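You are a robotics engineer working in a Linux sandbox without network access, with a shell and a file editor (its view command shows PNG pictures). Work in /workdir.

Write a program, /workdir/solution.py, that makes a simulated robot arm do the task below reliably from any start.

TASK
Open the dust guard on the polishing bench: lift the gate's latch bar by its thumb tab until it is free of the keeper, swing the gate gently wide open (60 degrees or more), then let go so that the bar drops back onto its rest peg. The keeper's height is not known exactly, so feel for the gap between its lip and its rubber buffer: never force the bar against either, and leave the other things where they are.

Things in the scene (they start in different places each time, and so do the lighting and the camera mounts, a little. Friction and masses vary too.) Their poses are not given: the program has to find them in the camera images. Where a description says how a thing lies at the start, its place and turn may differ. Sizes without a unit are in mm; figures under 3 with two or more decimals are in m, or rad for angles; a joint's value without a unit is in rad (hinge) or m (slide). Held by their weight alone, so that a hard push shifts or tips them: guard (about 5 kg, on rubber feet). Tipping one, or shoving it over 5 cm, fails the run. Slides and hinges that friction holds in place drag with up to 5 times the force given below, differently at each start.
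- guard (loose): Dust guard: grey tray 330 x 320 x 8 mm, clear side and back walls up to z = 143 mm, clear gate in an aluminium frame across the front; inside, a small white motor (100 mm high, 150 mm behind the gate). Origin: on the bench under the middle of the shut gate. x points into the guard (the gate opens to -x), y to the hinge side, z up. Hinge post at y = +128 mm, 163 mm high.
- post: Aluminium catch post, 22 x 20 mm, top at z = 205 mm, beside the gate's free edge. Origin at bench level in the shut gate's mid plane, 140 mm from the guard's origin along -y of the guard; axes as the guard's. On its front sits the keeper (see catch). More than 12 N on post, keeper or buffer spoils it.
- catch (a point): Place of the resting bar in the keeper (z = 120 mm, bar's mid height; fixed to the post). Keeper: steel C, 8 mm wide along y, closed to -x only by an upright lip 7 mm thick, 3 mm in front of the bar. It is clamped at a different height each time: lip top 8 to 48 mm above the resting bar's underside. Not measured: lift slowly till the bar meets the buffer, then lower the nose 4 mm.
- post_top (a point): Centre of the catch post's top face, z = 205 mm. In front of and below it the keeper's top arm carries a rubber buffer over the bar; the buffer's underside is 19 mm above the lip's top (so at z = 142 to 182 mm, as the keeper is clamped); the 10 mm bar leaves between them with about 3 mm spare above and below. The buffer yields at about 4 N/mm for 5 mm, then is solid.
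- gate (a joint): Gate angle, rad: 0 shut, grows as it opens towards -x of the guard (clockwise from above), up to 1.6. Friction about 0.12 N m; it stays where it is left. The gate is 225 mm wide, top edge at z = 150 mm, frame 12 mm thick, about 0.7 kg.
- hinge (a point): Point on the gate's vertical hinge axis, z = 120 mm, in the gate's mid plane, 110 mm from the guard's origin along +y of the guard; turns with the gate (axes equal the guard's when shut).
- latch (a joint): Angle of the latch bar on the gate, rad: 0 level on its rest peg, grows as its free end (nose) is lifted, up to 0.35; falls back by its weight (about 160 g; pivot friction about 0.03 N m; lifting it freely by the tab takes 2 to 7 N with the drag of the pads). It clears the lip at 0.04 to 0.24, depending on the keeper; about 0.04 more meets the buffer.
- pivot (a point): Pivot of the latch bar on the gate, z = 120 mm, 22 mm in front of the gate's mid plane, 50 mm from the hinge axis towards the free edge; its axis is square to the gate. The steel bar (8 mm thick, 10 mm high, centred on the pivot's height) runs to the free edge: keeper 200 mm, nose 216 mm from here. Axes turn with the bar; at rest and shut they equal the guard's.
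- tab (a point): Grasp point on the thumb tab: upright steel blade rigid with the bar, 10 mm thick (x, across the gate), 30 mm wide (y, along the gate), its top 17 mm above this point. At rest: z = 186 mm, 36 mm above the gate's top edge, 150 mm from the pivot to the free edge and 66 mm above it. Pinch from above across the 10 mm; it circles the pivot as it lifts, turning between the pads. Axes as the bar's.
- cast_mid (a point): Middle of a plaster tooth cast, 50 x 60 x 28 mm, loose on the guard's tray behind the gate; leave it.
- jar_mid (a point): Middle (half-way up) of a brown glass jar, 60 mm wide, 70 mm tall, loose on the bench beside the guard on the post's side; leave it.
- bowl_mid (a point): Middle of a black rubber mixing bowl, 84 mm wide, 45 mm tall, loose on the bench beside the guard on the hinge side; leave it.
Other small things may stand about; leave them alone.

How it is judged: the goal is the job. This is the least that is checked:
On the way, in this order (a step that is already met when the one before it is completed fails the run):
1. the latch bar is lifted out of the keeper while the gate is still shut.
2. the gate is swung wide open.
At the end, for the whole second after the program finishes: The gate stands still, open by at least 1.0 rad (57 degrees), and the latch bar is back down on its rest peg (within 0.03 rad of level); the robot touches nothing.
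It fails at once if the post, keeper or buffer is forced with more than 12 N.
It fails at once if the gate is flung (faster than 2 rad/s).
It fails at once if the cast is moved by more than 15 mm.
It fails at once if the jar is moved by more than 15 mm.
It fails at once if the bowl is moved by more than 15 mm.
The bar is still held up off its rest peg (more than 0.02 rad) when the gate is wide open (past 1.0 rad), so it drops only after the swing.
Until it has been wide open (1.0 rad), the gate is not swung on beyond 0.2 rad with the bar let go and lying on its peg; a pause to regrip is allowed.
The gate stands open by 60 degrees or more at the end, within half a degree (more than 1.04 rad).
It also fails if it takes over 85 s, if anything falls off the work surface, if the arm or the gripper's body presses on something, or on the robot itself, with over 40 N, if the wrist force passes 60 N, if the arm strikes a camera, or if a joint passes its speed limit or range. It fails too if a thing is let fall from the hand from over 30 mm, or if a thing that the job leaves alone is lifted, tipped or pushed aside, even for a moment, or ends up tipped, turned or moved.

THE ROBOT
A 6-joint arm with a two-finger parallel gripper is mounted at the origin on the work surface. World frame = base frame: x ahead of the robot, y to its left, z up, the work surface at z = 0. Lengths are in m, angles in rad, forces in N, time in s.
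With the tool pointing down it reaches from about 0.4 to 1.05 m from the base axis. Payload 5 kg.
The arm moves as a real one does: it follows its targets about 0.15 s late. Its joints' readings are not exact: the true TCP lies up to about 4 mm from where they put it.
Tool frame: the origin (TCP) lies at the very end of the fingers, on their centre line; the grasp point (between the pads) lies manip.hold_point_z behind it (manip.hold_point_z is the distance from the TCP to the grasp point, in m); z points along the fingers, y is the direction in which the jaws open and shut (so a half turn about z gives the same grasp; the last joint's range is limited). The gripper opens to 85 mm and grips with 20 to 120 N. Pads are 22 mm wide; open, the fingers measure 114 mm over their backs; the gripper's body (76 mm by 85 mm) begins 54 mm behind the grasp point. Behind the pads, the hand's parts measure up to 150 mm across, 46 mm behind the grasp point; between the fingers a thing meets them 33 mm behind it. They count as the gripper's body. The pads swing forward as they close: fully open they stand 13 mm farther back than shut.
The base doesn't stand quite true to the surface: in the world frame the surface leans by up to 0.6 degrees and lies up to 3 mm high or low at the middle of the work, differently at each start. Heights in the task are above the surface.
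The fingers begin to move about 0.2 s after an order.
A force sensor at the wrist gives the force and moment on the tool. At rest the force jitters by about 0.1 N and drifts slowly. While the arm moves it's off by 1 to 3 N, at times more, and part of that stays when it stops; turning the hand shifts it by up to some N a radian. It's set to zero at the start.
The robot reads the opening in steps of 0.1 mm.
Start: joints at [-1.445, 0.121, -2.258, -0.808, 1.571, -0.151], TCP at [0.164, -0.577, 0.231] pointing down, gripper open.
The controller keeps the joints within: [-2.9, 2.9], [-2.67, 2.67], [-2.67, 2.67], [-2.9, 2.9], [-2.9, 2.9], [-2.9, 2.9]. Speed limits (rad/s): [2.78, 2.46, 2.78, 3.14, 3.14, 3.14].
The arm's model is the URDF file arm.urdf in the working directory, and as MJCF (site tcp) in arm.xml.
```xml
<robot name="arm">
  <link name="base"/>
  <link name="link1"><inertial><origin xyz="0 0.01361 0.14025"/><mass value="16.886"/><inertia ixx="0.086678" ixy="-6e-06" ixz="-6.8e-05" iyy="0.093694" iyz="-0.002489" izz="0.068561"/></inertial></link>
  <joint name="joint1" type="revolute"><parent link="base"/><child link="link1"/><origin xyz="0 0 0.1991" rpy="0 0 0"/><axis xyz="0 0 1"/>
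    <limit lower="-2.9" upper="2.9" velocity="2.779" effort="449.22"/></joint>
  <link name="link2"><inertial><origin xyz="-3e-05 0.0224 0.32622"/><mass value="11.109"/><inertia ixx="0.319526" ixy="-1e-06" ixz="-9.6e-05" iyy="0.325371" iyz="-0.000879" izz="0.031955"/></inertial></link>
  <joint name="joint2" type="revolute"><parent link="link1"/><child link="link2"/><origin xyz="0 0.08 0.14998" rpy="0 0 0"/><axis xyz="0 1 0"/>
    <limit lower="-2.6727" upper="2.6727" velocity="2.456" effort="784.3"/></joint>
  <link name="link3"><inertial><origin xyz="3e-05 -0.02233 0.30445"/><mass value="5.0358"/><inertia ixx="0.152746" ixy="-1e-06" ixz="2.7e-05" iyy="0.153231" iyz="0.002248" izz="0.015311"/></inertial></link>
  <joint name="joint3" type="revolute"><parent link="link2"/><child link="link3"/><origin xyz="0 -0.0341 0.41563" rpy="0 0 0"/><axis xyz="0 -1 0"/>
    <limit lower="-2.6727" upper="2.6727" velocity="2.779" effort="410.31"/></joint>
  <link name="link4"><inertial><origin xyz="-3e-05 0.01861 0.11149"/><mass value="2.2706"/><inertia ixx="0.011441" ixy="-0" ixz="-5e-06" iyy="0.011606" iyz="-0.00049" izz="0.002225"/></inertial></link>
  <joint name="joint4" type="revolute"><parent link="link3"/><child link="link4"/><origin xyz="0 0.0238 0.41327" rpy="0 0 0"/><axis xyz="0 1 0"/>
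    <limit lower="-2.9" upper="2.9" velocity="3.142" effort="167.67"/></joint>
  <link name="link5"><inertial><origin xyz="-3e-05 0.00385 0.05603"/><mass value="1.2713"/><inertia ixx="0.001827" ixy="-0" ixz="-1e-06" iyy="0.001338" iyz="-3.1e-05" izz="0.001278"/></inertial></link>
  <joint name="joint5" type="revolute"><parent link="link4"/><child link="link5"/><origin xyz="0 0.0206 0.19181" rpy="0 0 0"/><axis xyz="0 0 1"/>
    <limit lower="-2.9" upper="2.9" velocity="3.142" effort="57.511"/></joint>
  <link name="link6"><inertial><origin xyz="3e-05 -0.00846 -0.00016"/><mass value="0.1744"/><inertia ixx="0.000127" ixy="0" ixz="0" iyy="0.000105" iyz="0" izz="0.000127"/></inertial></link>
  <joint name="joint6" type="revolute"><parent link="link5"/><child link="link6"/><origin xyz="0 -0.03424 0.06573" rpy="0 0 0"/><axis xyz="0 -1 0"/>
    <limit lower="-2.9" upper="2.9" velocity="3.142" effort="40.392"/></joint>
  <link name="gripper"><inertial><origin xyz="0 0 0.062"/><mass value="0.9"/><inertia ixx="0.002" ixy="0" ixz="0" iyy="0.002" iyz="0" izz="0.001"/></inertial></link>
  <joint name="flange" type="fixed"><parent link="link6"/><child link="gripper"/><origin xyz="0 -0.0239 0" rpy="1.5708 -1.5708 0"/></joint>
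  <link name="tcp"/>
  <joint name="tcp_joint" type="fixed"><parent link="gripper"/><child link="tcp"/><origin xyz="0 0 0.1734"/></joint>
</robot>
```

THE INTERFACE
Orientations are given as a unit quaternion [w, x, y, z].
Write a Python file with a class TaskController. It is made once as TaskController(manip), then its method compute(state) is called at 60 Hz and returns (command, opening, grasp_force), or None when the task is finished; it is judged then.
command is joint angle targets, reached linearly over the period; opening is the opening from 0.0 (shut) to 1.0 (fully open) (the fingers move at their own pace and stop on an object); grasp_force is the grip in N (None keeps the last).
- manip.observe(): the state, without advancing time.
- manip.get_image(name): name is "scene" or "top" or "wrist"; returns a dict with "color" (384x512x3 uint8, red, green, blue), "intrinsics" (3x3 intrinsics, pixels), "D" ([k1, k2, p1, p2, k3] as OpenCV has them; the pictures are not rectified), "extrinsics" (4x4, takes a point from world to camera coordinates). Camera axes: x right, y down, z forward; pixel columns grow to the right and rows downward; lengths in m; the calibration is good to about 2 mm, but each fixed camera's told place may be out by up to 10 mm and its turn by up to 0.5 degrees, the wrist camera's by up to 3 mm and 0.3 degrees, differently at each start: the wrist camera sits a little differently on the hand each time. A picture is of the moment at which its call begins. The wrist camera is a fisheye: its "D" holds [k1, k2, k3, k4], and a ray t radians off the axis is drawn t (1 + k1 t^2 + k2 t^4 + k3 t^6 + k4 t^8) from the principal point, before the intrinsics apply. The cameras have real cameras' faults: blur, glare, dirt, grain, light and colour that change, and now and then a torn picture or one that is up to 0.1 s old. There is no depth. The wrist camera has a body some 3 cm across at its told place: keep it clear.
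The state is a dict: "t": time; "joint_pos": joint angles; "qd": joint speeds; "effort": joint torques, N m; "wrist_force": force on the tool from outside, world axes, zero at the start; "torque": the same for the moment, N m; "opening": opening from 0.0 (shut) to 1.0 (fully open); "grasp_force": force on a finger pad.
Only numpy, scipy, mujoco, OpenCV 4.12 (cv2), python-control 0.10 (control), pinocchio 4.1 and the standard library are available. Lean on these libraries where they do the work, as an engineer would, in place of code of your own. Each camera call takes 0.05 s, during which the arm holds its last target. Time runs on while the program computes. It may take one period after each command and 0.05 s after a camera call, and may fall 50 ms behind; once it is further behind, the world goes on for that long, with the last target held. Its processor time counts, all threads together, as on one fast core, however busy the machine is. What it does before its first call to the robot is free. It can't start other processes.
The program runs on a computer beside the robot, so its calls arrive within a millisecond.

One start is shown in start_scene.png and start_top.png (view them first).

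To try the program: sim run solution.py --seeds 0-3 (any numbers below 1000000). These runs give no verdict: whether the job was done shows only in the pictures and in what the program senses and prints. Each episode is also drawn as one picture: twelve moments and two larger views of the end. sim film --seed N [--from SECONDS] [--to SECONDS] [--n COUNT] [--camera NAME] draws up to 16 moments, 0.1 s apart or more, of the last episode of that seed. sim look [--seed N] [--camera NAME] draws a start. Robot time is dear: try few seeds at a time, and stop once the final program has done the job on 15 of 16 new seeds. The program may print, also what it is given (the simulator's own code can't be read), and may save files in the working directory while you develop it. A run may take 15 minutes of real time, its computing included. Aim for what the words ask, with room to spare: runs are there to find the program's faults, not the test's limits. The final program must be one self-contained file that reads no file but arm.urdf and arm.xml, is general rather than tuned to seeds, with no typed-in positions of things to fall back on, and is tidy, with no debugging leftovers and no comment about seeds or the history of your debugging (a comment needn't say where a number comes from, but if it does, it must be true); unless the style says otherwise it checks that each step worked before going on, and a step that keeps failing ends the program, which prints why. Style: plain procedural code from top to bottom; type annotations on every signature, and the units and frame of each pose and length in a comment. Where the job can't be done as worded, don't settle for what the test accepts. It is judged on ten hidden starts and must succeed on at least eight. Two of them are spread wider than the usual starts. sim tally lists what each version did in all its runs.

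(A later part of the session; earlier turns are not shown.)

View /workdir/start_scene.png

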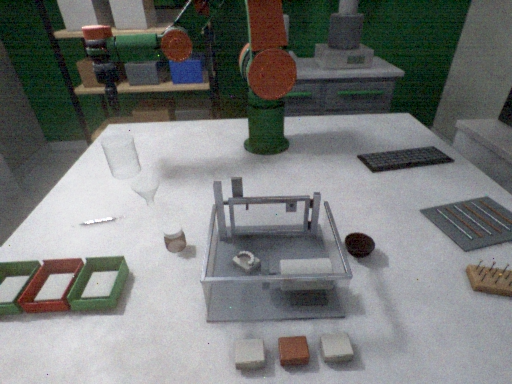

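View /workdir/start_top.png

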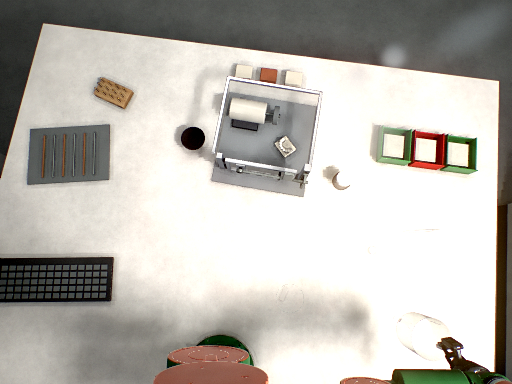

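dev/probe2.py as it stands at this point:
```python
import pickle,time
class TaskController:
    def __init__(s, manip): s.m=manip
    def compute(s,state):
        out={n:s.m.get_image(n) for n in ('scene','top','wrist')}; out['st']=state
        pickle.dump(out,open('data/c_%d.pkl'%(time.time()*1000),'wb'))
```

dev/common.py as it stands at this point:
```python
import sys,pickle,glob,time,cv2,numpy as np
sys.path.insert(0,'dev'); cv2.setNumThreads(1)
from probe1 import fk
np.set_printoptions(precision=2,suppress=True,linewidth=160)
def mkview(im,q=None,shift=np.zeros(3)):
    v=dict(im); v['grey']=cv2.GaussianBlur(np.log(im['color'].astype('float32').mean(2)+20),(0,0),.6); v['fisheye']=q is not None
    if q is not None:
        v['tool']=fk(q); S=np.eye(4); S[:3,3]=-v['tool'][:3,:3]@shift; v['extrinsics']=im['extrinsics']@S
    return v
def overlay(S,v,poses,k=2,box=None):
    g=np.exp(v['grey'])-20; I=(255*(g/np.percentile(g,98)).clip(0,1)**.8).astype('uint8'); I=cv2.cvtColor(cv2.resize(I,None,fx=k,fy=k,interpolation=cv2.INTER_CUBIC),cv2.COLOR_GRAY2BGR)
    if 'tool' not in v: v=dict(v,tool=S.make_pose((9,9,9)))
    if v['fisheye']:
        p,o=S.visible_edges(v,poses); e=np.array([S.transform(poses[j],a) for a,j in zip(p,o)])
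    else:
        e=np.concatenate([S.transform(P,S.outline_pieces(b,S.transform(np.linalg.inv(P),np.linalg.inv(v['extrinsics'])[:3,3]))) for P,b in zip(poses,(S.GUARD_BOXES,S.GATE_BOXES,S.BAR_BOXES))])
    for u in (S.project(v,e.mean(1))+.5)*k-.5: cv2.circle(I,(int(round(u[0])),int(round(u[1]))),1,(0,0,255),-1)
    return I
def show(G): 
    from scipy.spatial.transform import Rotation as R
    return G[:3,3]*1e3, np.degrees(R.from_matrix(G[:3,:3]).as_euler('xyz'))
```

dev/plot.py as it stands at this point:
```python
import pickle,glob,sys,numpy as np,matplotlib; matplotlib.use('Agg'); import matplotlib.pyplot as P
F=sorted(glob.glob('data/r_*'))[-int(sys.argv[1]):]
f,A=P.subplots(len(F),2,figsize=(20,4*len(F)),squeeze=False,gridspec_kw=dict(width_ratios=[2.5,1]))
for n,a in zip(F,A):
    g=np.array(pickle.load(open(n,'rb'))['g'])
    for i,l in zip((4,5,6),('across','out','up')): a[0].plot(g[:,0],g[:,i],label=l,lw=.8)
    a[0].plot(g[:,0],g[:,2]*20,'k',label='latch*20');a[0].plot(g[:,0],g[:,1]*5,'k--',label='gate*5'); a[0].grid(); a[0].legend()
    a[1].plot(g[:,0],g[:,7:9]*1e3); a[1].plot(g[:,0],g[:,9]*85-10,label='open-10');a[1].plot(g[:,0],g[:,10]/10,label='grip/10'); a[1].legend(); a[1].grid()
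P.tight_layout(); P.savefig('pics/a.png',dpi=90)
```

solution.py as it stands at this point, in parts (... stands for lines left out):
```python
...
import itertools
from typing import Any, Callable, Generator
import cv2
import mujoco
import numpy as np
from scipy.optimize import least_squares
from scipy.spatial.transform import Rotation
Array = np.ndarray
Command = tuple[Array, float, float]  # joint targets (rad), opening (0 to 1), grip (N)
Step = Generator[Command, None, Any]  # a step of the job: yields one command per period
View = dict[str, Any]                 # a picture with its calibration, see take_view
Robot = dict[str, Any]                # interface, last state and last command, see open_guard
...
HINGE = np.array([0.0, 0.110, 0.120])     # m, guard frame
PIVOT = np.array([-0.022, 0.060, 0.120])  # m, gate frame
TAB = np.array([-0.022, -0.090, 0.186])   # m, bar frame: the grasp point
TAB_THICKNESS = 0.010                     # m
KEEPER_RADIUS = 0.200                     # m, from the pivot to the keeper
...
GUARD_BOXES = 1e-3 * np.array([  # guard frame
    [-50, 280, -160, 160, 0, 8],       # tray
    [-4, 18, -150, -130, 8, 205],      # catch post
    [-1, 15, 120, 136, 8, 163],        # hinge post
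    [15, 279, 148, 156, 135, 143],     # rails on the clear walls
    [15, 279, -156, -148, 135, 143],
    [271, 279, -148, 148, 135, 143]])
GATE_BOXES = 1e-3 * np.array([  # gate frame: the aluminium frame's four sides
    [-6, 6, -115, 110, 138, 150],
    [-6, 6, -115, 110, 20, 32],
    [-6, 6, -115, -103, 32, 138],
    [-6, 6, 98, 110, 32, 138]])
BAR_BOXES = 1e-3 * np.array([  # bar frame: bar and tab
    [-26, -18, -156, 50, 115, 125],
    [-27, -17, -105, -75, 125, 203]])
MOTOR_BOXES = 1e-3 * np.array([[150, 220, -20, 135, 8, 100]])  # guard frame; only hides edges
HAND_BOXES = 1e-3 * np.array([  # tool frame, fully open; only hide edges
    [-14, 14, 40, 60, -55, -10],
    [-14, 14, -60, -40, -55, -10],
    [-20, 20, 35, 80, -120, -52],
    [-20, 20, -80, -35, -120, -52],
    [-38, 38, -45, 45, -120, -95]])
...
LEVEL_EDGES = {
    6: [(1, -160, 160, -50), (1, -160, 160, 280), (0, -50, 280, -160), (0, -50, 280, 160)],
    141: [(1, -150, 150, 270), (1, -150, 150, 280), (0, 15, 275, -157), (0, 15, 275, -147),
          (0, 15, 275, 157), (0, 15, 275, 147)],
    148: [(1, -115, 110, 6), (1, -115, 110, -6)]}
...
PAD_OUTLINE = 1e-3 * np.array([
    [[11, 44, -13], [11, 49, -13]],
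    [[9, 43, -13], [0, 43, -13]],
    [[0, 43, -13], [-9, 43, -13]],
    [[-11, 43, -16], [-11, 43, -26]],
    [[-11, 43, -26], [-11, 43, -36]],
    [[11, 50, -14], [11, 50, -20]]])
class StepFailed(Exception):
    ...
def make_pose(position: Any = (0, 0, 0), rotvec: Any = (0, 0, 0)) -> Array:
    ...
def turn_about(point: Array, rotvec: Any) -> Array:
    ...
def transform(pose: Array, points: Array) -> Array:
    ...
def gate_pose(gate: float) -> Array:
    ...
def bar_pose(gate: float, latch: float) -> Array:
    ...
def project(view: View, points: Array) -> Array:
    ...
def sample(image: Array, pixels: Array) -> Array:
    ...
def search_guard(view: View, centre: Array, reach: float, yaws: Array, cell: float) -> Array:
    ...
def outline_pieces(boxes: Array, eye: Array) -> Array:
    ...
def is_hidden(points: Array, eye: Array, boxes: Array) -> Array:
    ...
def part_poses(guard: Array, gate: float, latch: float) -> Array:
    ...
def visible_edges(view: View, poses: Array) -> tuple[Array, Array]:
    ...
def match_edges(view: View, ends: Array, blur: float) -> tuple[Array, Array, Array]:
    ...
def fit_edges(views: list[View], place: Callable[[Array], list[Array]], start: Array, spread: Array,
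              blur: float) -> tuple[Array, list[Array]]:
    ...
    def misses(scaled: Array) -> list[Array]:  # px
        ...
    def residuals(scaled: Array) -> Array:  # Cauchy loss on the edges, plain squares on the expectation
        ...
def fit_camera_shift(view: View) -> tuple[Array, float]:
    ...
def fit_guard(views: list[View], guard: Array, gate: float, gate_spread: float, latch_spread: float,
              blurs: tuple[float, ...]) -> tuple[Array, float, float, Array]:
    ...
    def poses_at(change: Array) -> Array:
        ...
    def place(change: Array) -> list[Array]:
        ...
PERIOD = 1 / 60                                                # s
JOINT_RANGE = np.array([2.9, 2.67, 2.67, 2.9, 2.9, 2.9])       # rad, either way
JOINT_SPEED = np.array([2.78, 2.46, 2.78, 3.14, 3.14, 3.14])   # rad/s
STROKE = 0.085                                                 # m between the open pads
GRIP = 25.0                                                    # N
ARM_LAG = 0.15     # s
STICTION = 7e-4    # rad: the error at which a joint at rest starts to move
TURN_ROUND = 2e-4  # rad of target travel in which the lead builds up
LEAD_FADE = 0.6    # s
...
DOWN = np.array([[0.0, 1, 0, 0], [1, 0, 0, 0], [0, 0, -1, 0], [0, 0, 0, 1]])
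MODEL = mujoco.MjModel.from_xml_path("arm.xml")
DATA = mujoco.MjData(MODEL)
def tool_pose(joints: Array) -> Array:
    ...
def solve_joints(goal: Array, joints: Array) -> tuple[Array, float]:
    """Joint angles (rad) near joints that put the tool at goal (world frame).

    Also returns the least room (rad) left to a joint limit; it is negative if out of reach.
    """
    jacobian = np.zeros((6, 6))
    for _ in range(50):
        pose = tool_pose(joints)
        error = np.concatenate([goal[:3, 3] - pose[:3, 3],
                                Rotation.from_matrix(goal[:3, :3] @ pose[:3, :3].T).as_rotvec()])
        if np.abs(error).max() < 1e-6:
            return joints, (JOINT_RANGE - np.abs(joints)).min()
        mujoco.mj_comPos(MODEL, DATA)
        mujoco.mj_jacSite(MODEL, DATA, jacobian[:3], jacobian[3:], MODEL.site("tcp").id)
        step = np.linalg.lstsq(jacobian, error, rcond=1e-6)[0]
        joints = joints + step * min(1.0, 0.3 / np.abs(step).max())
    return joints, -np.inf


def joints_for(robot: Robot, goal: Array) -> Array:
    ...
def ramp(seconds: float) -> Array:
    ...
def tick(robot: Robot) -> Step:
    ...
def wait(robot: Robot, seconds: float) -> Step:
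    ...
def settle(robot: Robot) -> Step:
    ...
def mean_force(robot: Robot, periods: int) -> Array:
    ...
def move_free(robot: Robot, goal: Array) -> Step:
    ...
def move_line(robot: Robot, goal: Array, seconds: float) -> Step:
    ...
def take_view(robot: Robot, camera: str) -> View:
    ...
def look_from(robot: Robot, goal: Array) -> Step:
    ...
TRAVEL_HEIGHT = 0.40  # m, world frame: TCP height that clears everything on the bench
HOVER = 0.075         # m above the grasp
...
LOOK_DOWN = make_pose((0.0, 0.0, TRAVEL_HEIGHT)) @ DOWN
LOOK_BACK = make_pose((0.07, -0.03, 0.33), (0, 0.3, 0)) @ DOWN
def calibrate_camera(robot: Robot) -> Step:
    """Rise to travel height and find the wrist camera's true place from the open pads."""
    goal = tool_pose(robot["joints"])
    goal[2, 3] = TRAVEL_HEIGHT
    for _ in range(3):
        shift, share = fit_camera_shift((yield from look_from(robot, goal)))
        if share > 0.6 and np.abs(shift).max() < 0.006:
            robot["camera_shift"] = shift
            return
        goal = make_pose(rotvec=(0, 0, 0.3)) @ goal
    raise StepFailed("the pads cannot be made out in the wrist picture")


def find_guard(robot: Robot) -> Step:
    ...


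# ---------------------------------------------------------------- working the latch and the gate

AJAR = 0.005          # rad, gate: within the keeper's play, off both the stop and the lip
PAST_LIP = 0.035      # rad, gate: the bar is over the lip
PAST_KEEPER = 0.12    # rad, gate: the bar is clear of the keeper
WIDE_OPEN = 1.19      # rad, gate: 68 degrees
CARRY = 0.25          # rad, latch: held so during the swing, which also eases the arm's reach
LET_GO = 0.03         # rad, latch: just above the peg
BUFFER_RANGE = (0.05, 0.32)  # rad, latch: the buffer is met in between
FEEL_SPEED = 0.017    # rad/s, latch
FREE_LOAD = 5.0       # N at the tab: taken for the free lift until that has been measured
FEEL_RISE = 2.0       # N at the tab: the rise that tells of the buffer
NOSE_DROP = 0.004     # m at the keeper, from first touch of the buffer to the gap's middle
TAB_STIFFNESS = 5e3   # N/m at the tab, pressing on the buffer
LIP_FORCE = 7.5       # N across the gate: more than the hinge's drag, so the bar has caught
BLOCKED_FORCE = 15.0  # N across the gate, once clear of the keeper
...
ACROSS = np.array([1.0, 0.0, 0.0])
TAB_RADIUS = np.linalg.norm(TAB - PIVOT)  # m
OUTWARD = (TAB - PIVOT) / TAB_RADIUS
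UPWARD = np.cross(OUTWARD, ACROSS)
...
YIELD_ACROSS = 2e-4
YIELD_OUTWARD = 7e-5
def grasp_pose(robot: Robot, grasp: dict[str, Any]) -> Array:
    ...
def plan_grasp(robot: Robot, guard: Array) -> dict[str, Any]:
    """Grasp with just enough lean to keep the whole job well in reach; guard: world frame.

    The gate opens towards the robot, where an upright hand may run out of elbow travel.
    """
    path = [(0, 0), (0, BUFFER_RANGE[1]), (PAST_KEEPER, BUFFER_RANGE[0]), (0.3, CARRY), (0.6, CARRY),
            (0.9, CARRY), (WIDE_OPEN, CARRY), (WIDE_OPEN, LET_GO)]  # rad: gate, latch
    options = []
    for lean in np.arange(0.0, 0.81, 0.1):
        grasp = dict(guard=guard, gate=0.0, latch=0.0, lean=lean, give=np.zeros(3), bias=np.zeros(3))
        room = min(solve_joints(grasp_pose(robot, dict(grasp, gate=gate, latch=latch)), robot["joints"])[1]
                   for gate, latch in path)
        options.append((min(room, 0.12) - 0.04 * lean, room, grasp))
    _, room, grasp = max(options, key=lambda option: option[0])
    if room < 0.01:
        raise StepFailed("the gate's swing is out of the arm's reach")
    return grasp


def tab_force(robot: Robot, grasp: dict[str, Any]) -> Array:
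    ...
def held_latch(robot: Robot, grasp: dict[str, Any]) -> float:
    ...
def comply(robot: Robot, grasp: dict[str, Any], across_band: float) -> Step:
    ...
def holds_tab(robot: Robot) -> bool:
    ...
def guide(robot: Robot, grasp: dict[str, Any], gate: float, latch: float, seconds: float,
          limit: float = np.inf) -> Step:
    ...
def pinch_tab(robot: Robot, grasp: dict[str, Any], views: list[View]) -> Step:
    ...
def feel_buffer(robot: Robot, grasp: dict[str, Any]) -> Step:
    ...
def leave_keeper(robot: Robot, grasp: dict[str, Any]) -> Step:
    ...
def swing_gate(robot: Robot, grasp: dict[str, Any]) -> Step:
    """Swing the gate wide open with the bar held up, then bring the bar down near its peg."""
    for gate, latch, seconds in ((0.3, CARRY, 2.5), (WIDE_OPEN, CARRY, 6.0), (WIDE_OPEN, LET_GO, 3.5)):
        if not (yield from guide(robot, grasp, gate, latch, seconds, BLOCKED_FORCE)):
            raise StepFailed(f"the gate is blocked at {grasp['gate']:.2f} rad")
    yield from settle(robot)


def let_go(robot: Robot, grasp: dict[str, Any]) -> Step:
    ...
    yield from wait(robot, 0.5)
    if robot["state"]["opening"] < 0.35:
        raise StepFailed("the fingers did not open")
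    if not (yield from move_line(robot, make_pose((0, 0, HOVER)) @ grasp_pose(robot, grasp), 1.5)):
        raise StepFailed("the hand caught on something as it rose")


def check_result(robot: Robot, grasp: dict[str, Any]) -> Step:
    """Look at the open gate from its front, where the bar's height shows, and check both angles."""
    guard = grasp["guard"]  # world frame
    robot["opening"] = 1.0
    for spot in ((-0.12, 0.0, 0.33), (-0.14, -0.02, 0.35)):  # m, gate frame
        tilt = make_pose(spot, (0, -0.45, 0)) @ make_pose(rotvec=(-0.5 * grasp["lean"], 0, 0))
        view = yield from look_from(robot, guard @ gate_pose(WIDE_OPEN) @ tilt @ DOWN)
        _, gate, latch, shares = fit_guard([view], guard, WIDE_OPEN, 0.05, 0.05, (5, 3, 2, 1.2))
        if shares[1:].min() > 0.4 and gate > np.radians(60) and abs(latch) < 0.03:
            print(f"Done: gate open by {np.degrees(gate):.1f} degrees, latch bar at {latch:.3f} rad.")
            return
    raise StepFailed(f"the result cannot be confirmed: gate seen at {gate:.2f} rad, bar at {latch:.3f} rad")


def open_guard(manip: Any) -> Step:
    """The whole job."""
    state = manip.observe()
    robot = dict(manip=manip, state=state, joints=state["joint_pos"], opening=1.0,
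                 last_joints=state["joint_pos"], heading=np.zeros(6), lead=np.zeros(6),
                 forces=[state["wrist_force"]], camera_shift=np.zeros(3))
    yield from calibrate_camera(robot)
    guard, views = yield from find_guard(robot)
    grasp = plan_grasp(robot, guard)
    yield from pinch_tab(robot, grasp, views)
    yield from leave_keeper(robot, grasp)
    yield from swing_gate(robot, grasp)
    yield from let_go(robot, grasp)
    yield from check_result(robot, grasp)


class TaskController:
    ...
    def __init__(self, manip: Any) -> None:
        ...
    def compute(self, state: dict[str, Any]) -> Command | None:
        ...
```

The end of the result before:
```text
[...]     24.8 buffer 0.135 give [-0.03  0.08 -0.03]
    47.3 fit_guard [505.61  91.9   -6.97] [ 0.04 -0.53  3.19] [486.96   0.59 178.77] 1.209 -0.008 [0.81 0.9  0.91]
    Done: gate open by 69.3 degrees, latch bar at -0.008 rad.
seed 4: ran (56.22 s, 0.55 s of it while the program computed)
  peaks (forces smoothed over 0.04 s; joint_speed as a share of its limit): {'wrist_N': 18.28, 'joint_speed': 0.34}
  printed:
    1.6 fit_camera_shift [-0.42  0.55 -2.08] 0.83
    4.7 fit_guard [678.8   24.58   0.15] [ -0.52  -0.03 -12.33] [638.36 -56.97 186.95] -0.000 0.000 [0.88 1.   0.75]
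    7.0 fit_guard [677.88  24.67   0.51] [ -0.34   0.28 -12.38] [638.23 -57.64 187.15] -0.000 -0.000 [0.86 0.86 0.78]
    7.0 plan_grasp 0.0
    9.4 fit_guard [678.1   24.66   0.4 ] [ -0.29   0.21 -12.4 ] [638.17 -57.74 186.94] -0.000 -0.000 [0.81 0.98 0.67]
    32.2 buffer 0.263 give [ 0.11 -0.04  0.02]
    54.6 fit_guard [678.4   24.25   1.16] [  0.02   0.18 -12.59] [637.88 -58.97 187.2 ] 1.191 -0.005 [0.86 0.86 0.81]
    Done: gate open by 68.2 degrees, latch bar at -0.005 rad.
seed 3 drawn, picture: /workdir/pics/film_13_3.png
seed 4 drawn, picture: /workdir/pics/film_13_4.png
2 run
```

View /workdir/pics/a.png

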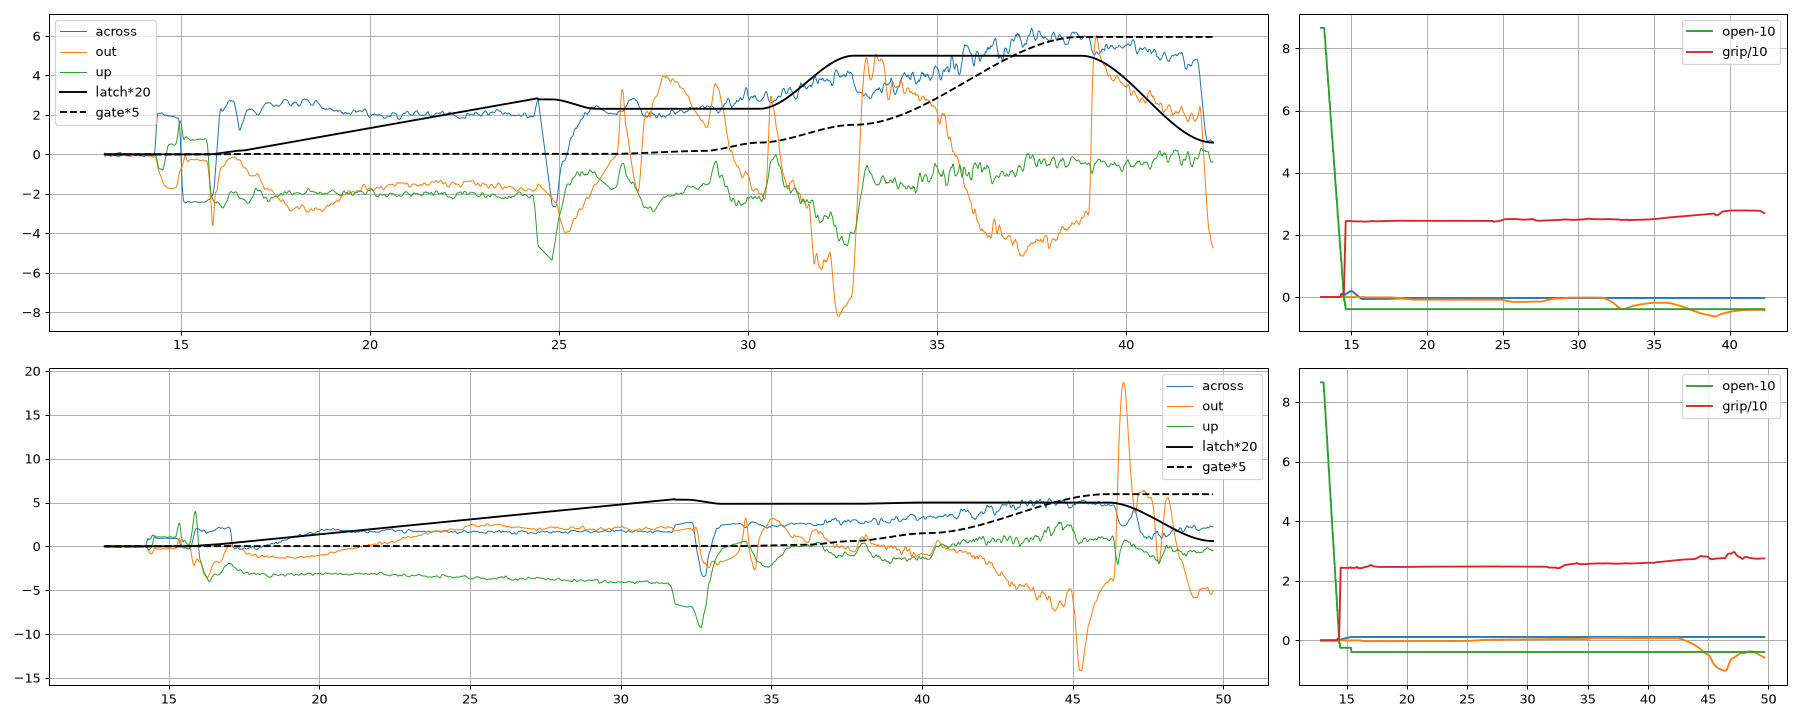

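```bash
cd /workdir; sim run dev/probe2.py --seeds 100-119 | grep -c ran; cat > dev/t5.py <<'E'
from common import *
sys.path.insert(0,'.'); import solution as S
class Mn: hold_point_z=.0187
for f in sorted(glob.glob('data/c_*')):
    d=pickle.load(open(f,'rb')); Gs=[S.search_guard(mkview(d[n]),np.array([.65,0,0]),.35,np.arange(-.8,.81,.03),.004) for n in('top','scene')]
    s,sh=S.fit_camera_shift(mkview(d['wrist'],d['st']['joint_pos']))
    R=dict(manip=Mn,joints=S.solve_joints(Gs[0]@S.LOOK_BACK,d['st']['joint_pos'])[0])
    try: l=S.plan_grasp(R,Gs[0])['lean']
    except S.StepFailed: l=None
    print(*[np.r_[show(G)[0][:2],show(G)[1][2]].round() for G in Gs],s*1e3,round(sh,2),l)
E
python dev/t5.py
```

```bash
cd /workdir; cp dev/dbg.py dev/dbg_lip.py; cat >> dev/dbg_lip.py <<'E'
_fb2=feel_buffer; _n=[0]
def feel_buffer(robot,grasp):
    r=yield from _fb2(robot,grasp); _n[0]+=1
    return r-(0.04 if _n[0]==1 else 0)
E
sim run dev/dbg_lip.py --seeds 2; python dev/plot.py 1
```

View /workdir/pics/a.png

```text
20
[614. -44.   6.] [606. -34.   7.] [ 2.08  0.26 -0.42] 0.83 0.30000000000000004
[507.  90.   4.] [515.  95.   4.] [-0.29  0.58  1.44] 0.83 0.8
[580.  71.  16.] [577.  66.  16.] [-2.1  -0.09 -1.13] 0.75 None
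[667.  25. -11.] [659.  27. -11.] [-0.35  0.54 -2.04] 0.83 0.0
[651.  48.   4.] [648.  56.   2.] [-0.08 -0.27  2.16] 0.83 0.1
[590.   4.  -8.] [587.  11. -10.] [0.13 1.44 0.92] 0.83 0.30000000000000004
[532.  88.   4.] [520.  75.   4.] [-1.01  1.08 -2.64] 0.83 0.4
[624.  73.   7.] [627.  86.   7.] [1.65 0.98 0.47] 0.83 0.2
[617.  42.  25.] [630.  44.  25.] [1.1  0.4  0.98] 0.83 None
[ 568. -123.   18.] [ 577. -153.   18.] [ 1.11 -0.64 -0.04] 0.83 None
[573. -92. -10.] [562. -86. -10.] [-0.5   0.37  1.14] 0.83 0.4
[557. 154.  -1.] [577. 149.  -1.] [1.27 1.44 0.72] 0.83 0.30000000000000004
[637. 107. -15.] [632.  88. -15.] [-0.47 -1.97  0.7 ] 0.83 0.0
[606.  96.  16.] [626.  97.  16.] [ 0.03 -0.13 -0.87] 0.83 None
[602. 124.  13.] [613. 152.  11.] [-0.83 -2.05  0.38] 0.75 0.30000000000000004
[570.  97. -20.] [568. 102. -20.] [ 1.93  1.03 -1.28] 0.83 0.2
[552. 102.  -1.] [584. 109.  -1.] [1.42 0.69 1.5 ] 0.83 0.30000000000000004
[577. -91. -17.] [578. -74. -17.] [ 1.54 -0.09  0.77] 0.75 0.30000000000000004
[536.  76. -29.] [545.  58. -29.] [-0.53 -1.01  0.68] 0.83 0.2
[629.   6.   6.] [610.  -0.   6.] [-2.55  0.46 -0.26] 0.67 0.2
[577. -73. -10.] [571. -56. -10.] [ 0.93  0.64 -1.48] 0.83 0.30000000000000004
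[591. -16.  26.] [605. -27.  26.] [-1.1   0.81 -2.92] 0.83 None
[569.  22.  16.] [567.  14.  16.] [-2.54  2.3  -0.65] 0.83 None
[558.  63. -20.] [550.  54. -18.] [-1.02  0.61 -2.64] 0.83 0.2
[577. 149.  11.] [571. 136.  11.] [2.72 0.02 1.44] 0.75 0.30000000000000004
[586. 136. -17.] [588. 124. -15.] [-0.4   1.75 -1.08] 0.83 0.1
```

```text
seed 2: ran (65.55 s, 0.5 s of it while the program computed)
  peaks (forces smoothed over 0.04 s; joint_speed as a share of its limit): {'wrist_N': 12.26, 'joint_speed': 0.35}
  printed:
    1.6 fit_camera_shift [ 2.09  0.27 -0.38] 0.83
    4.9 fit_guard [607.27 -38.2   -1.19] [ 0.06 -0.41  5.87] [ 593.28 -130.31  184.55] -0.000 -0.000 [0.89 0.9  0.83]
    7.1 fit_guard [607.43 -38.27  -1.71] [ 0.19 -0.43  5.83] [ 593.36 -130.79  183.82] -0.000 -0.000 [0.94 0.91 0.78]
    7.1 plan_grasp 0.4
    9.7 fit_guard [607.48 -38.32  -1.5 ] [ 0.21 -0.42  5.83] [ 593.44 -130.9   184.  ] -0.000 -0.000 [0.72 0.72 0.73]
    32.5 buffer 0.264 give [-0.79  0.14 -0.06]
    41.5 buffer 0.264 give [-0.77  0.12 -0.05]
    64.0 fit_guard [606.82 -40.53   0.38] [ 0.16 -0.55  5.9 ] [ 592.47 -133.    185.91] 1.202 -0.004 [0.94 0.77 0.7 ]
    Done: gate open by 68.9 degrees, latch bar at -0.004 rad.
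seed 2 drawn, picture: /workdir/pics/film_34_2.png
1 run
```

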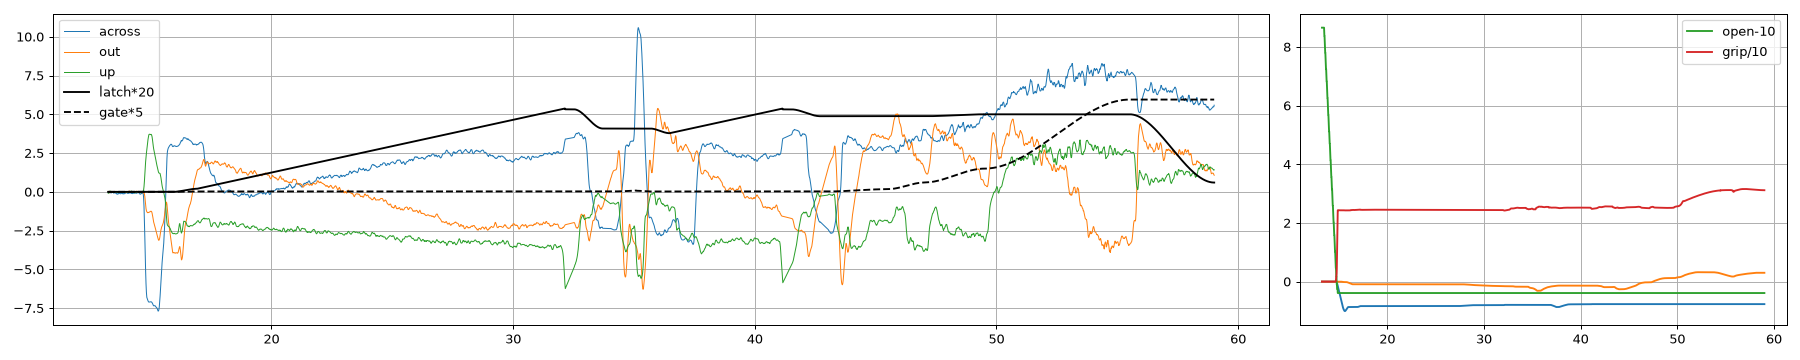

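```bash
cd /workdir; python - <<'E'
exec(open('dev/ed.py').read())
rep('''        joints = joints + step * min(1.0, 0.3 / np.abs(step).max())
''','''        joints = (joints + step * min(1.0, 0.3 / np.abs(step).max()) + np.pi) % (2 * np.pi) - np.pi
''')
save()
E
cat > dev/t6.py <<'E'
from common import *
sys.path.insert(0,'.'); import solution as S
class Mn: hold_point_z=.0187
q0=np.array([-1.445,.121,-2.258,-.808,1.571,-.151]); T=S.tool_pose(q0); T[2,3]=.4; q0=S.solve_joints(T,q0)[0]
for x in (.47,.50,.53,.57,.62,.7,.78):
  for y in (-.22,-.12,0,.12,.22):
    row=[]
    for yaw in (-40,-30,-15,0,15,22,30,40):
        G=S.make_pose((x,y,0),(0,0,np.radians(yaw))); R=dict(manip=Mn,joints=q0)
        try:
            tag='D';R['joints']=S.joints_for(R,G@S.LOOK_DOWN); assert abs(R['joints'][4]-1.57)<.1 and R['joints'][2]<0,R['joints']
            tag='B';R['joints']=S.joints_for(R,G@S.LOOK_BACK)
            tag='P';g=S.plan_grasp(R,G); tag='H'; R['joints']=S.joints_for(R,S.make_pose((0,0,S.HOVER))@S.grasp_pose(R,g))
            tag='S';pts=[(0,0),(0,.06),(.12,.06),(.3,S.CARRY),(S.WIDE_OPEN,S.CARRY),(S.WIDE_OPEN,.03)]
            for a,b in zip(pts,pts[1:]):
                for u in np.linspace(a,b,8): g['gate'],g['latch']=u; R['joints']=S.joints_for(R,S.grasp_pose(R,g))
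            tag='U';R['joints']=S.joints_for(R,S.make_pose((0,0,S.HOVER))@S.grasp_pose(R,g))
            tag='C';S.joints_for(R,G@S.gate_pose(S.WIDE_OPEN)@S.make_pose((-.12,0,.33),(0,-.45,0))@S.make_pose(rotvec=(-.5*g['lean'],0,0))@S.DOWN)
            row.append('%.1f'%g['lean'])
        except S.StepFailed: row.append(' '+tag+' ')
    print(x,'%5.2f'%y,*row)
E
python dev/t6.py
```

```text
0.47 -0.22 0.6 0.8 0.8 0.8  P   P   P   P 
0.47 -0.12 0.7 0.8 0.8  P   P   P   P   P 
0.47  0.00 0.6 0.7 0.8  P   P   P   P   P 
0.47  0.12 0.5 0.5 0.7 0.8 0.8  P   P   P 
0.47  0.22 0.3 0.3 0.4 0.5 0.7 0.8 0.8 0.8
0.5 -0.22 0.3 0.4 0.5 0.8  C   P   P   P 
0.5 -0.12 0.5 0.6 0.8 0.8  P   P   P   P 
0.5  0.00 0.5 0.6 0.8 0.8 0.8  P   P   P 
0.5  0.12 0.4 0.4 0.5 0.7 0.8 0.8 0.8  S 
0.5  0.22 0.2 0.2 0.2 0.3 0.4 0.4 0.5 0.8
0.53 -0.22 0.3 0.3 0.4 0.6 0.8  C   P   P 
0.53 -0.12 0.3 0.3 0.4 0.6 0.8 0.8  S   P 
0.53  0.00 0.3 0.3 0.4 0.7 0.8 0.8 0.8  P 
0.53  0.12 0.2 0.2 0.3 0.4 0.5 0.5 0.8 0.8
0.53  0.22 0.1 0.1 0.1 0.2 0.3 0.4 0.4 0.5
0.57 -0.22 0.1 0.2 0.3 0.4  C   C   C   C 
0.57 -0.12 0.2 0.2 0.3 0.4 0.6 0.7  C   C 
0.57  0.00 0.1 0.2 0.3 0.4 0.5 0.6 0.8  C 
0.57  0.12 0.1 0.0 0.2 0.3 0.4 0.4 0.5 0.6
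0.57  0.22 0.0 0.0 0.0 0.1 0.2 0.3 0.3 0.4
0.62 -0.22 0.0 0.1 0.2 0.2  C   C   C   C 
0.62 -0.12 0.0 0.1 0.2 0.3 0.4  C   C   C 
0.62  0.00 0.0 0.0 0.1 0.2 0.3 0.4 0.5  C 
0.62  0.12 0.0 0.0 0.0 0.1 0.2 0.3 0.3 0.4
0.62  0.22 0.0 0.0 0.0 0.0 0.1 0.1 0.2 0.2
0.7 -0.22 0.0 0.0 0.0 0.0 0.0 0.0  C   C 
0.7 -0.12 0.0 0.0 0.0 0.0 0.0 0.0  C   C 
0.7  0.00 0.0 0.0 0.0 0.0 0.0 0.0 0.0  C 
0.7  0.12 0.0 0.0 0.0 0.0 0.0 0.0 0.0 0.0
0.7  0.22 0.0 0.0 0.0 0.0 0.0 0.0 0.0 0.0
0.78 -0.22 0.0 0.0 0.0 0.0 0.0 0.0 0.0 0.0
0.78 -0.12 0.0 0.0 0.0 0.0 0.0 0.0 0.0 0.0
0.78  0.00 0.0 0.0 0.0 0.0 0.0 0.0 0.0 0.0
0.78  0.12 0.0 0.0 0.0 0.0 0.0 0.0 0.0 0.0
0.78  0.22 0.0 0.0 0.0 0.0 0.0 0.0 0.0 0.0
```

```bash
cd /workdir; python - <<'E'
exec(open('dev/ed.py').read())
between('    path = [(0, 0)','    options = []','''    path = [(0, 0), (0, BUFFER_RANGE[1]),  # rad: gate, latch
            *np.linspace((PAST_KEEPER, BUFFER_RANGE[0]), (RAISED_BY, CARRY), 3),
            *np.linspace((0.45, CARRY), (WIDE_OPEN, CARRY), 5),
            *np.linspace((WIDE_OPEN, 0.5 * CARRY), (WIDE_OPEN, LET_GO), 2)]
''')
rep('WIDE_OPEN = 1.19 ','RAISED_BY = 0.3       # rad, gate: the bar has come up to CARRY\nWIDE_OPEN = 1.19 ')
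rep('((0.3, CARRY, 2.5)','((RAISED_BY, CARRY, 2.5)')
between('def check_result','def open_guard','''def check_result(robot: Robot, grasp: dict[str, Any]) -> Step:
    """Look at the open gate from one side, where the bar's height shows, and check both angles."""
    guard = grasp["guard"]  # world frame
    robot["opening"] = 1.0
    seen = "no viewpoint is in reach"
    for side, tilt in ((-0.12, -0.45), (0.13, 0.45), (0.10, 0.2)):  # m along the gate frame's x; rad
        goal = (guard @ gate_pose(WIDE_OPEN) @ make_pose((side, 0.0, 0.33), (0, tilt, 0))
                @ make_pose(rotvec=(-0.5 * grasp["lean"], 0, 0)) @ DOWN)
        if solve_joints(goal, robot["joints"])[1] < 0.02:
            continue
        view = yield from look_from(robot, goal)
        _, gate, latch, shares = fit_guard([view], guard, WIDE_OPEN, 0.05, 0.05, (5, 3, 2, 1.2))
        seen = f"gate seen open by {np.degrees(gate):.1f} degrees, latch bar at {latch:.3f} rad"
        if shares[1:].min() > 0.4 and gate > np.radians(60) and abs(latch) < 0.02:
            print(f"Done: {seen}.")
            return
    raise StepFailed(f"the result cannot be confirmed: {seen}")


''')
rep('share > 0.6 and','share > 0.55 and')
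save()
E
sim run dev/dbg.py --seeds 102-103;  sim run dev/dbg.py --seeds 115-116; python dev/plot.py 4
```

View /workdir/pics/a.png

```text
seed 102: ran (55.65 s, 0.55 s of it while the program computed)
  peaks (forces smoothed over 0.04 s; joint_speed as a share of its limit): {'wrist_N': 8.07, 'joint_speed': 0.34}
  printed:
    1.6 fit_camera_shift [-1.01  1.07 -2.6 ] 0.83
    4.8 fit_guard [524.62  78.6   -2.12] [ 0.62 -0.38  2.64] [505.66 -14.37 182.75] 0.000 -0.000 [0.88 0.91 0.87]
    7.0 fit_guard [524.7   78.17  -2.5 ] [ 0.49 -0.41  2.66] [505.64 -14.4  182.56] -0.000 -0.000 [0.91 0.86 0.81]
    7.0 plan_grasp 0.6000000000000001
    9.3 fit_guard [524.63  78.2   -2.38] [ 0.52 -0.39  2.64] [505.62 -14.47 182.64] -0.000 -0.000 [0.74 0.58 0.52]
    31.6 buffer 0.255 give [ 0.04  0.05 -0.02]
    54.1 fit_guard [523.79  73.42  -3.99] [ 0.13 -0.2   3.02] [505.94 -18.08 181.72] 1.199 -0.008 [0.77 0.94 0.89]
    Done: gate seen open by 68.7 degrees, latch bar at -0.008 rad.
seed 103: ran (49.69 s, 0.59 s of it while the program computed)
  peaks (forces smoothed over 0.04 s; joint_speed as a share of its limit): {'wrist_N': 10.62, 'joint_speed': 0.37}
  printed:
    1.6 fit_camera_shift [ 1.09 -0.63 -0.01] 0.83
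    5.2 fit_guard [ 569.56 -139.7    -3.36] [ 0.89 -0.26 16.26] [ 573.65 -235.25  181.12] -0.000 0.000 [0.78 0.85 0.83]
    7.5 fit_guard [ 569.79 -140.1    -4.27] [ 0.86 -0.4  16.34] [ 573.55 -235.68  180.21] -0.000 0.000 [0.73 0.85 0.83]
    7.5 plan_grasp 0.6000000000000001
    10.6 fit_guard [ 569.68 -139.59   -3.77] [ 1.18 -0.36 16.36] [ 573.9  -236.12  180.2 ] -0.000 0.000 [0.7  0.91 0.85]
    25.6 buffer 0.132 give [-1.08  0.22 -0.09]
    48.1 fit_guard [ 570.05 -149.34   -7.42] [-0.24 -0.45 17.34] [ 574.24 -241.5   178.77] 1.208 -0.011 [0.86 0.68 0.81]
    Done: gate seen open by 69.2 degrees, latch bar at -0.011 rad.
seed 102 drawn, picture: /workdir/pics/film_36_102.png
seed 103 drawn, picture: /workdir/pics/film_36_103.png
2 run
seed 115: ran (53.9 s, 0.58 s of it while the program computed)
  peaks (forces smoothed over 0.04 s; joint_speed as a share of its limit): {'wrist_N': 11.67, 'joint_speed': 0.37}
  printed:
    1.6 fit_camera_shift [-1.09  0.82 -2.95] 0.83
    5.2 fit_guard [599.38 -14.09  -1.26] [ 0.31  0.27 25.23] [ 619.04 -105.41  184.36] -0.000 0.000 [0.86 1.   0.96]
    7.5 fit_guard [599.65 -14.21  -2.51] [ 0.13  0.15 25.17] [ 618.65 -105.17  183.35] -0.000 -0.000 [0.87 0.77 0.75]
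    7.5 plan_grasp 0.5
    10.4 fit_guard [599.77 -14.31  -2.22] [ 0.08  0.19 25.2 ] [ 618.83 -105.08  183.72] -0.000 -0.000 [0.88 0.62 0.6 ]
    29.9 buffer 0.201 give [ 0.09  0.2  -0.09]
    52.3 fit_guard [602.79 -16.59  -2.57] [ 0.02  0.04 25.05] [ 621.11 -107.45  183.41] 1.201 -0.005 [0.8  0.89 0.86]
    Done: gate seen open by 68.8 degrees, latch bar at -0.005 rad.
seed 116: ran (56.72 s, 0.67 s of it while the program computed)
  peaks (forces smoothed over 0.04 s; joint_speed as a share of its limit): {'wrist_N': 13.05, 'joint_speed': 0.35}
  printed:
    1.6 fit_camera_shift [-2.53  2.32 -0.67] 0.83
    5.1 fit_guard [577.    16.55   1.44] [ 0.12 -0.44 15.11] [577.96 -76.81 187.08] -0.000 0.000 [0.97 0.93 0.82]
    7.4 fit_guard [577.3   16.19   1.01] [ 0.04 -0.49 15.12] [578.04 -76.98 186.74] -0.000 -0.000 [0.93 0.89 0.75]
    7.4 plan_grasp 0.5
    10.2 fit_guard [577.39  16.11   1.18] [ 0.01 -0.45 15.15] [578.26 -76.94 186.98] -0.000 -0.000 [0.76 0.56 0.68]
    32.7 buffer 0.259 give [ 0.32  0.09 -0.04]
    55.2 fit_guard [579.58  12.98   2.31] [ 0.01 -0.35 15.1 ] [580.68 -79.98 188.15] 1.206 0.000 [0.96 0.89 0.7 ]
    Done: gate seen open by 69.1 degrees, latch bar at 0.000 rad.
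seed 115 drawn, picture: /workdir/pics/film_38_115.png
seed 116 drawn, picture: /workdir/pics/film_38_116.png
2 run
```

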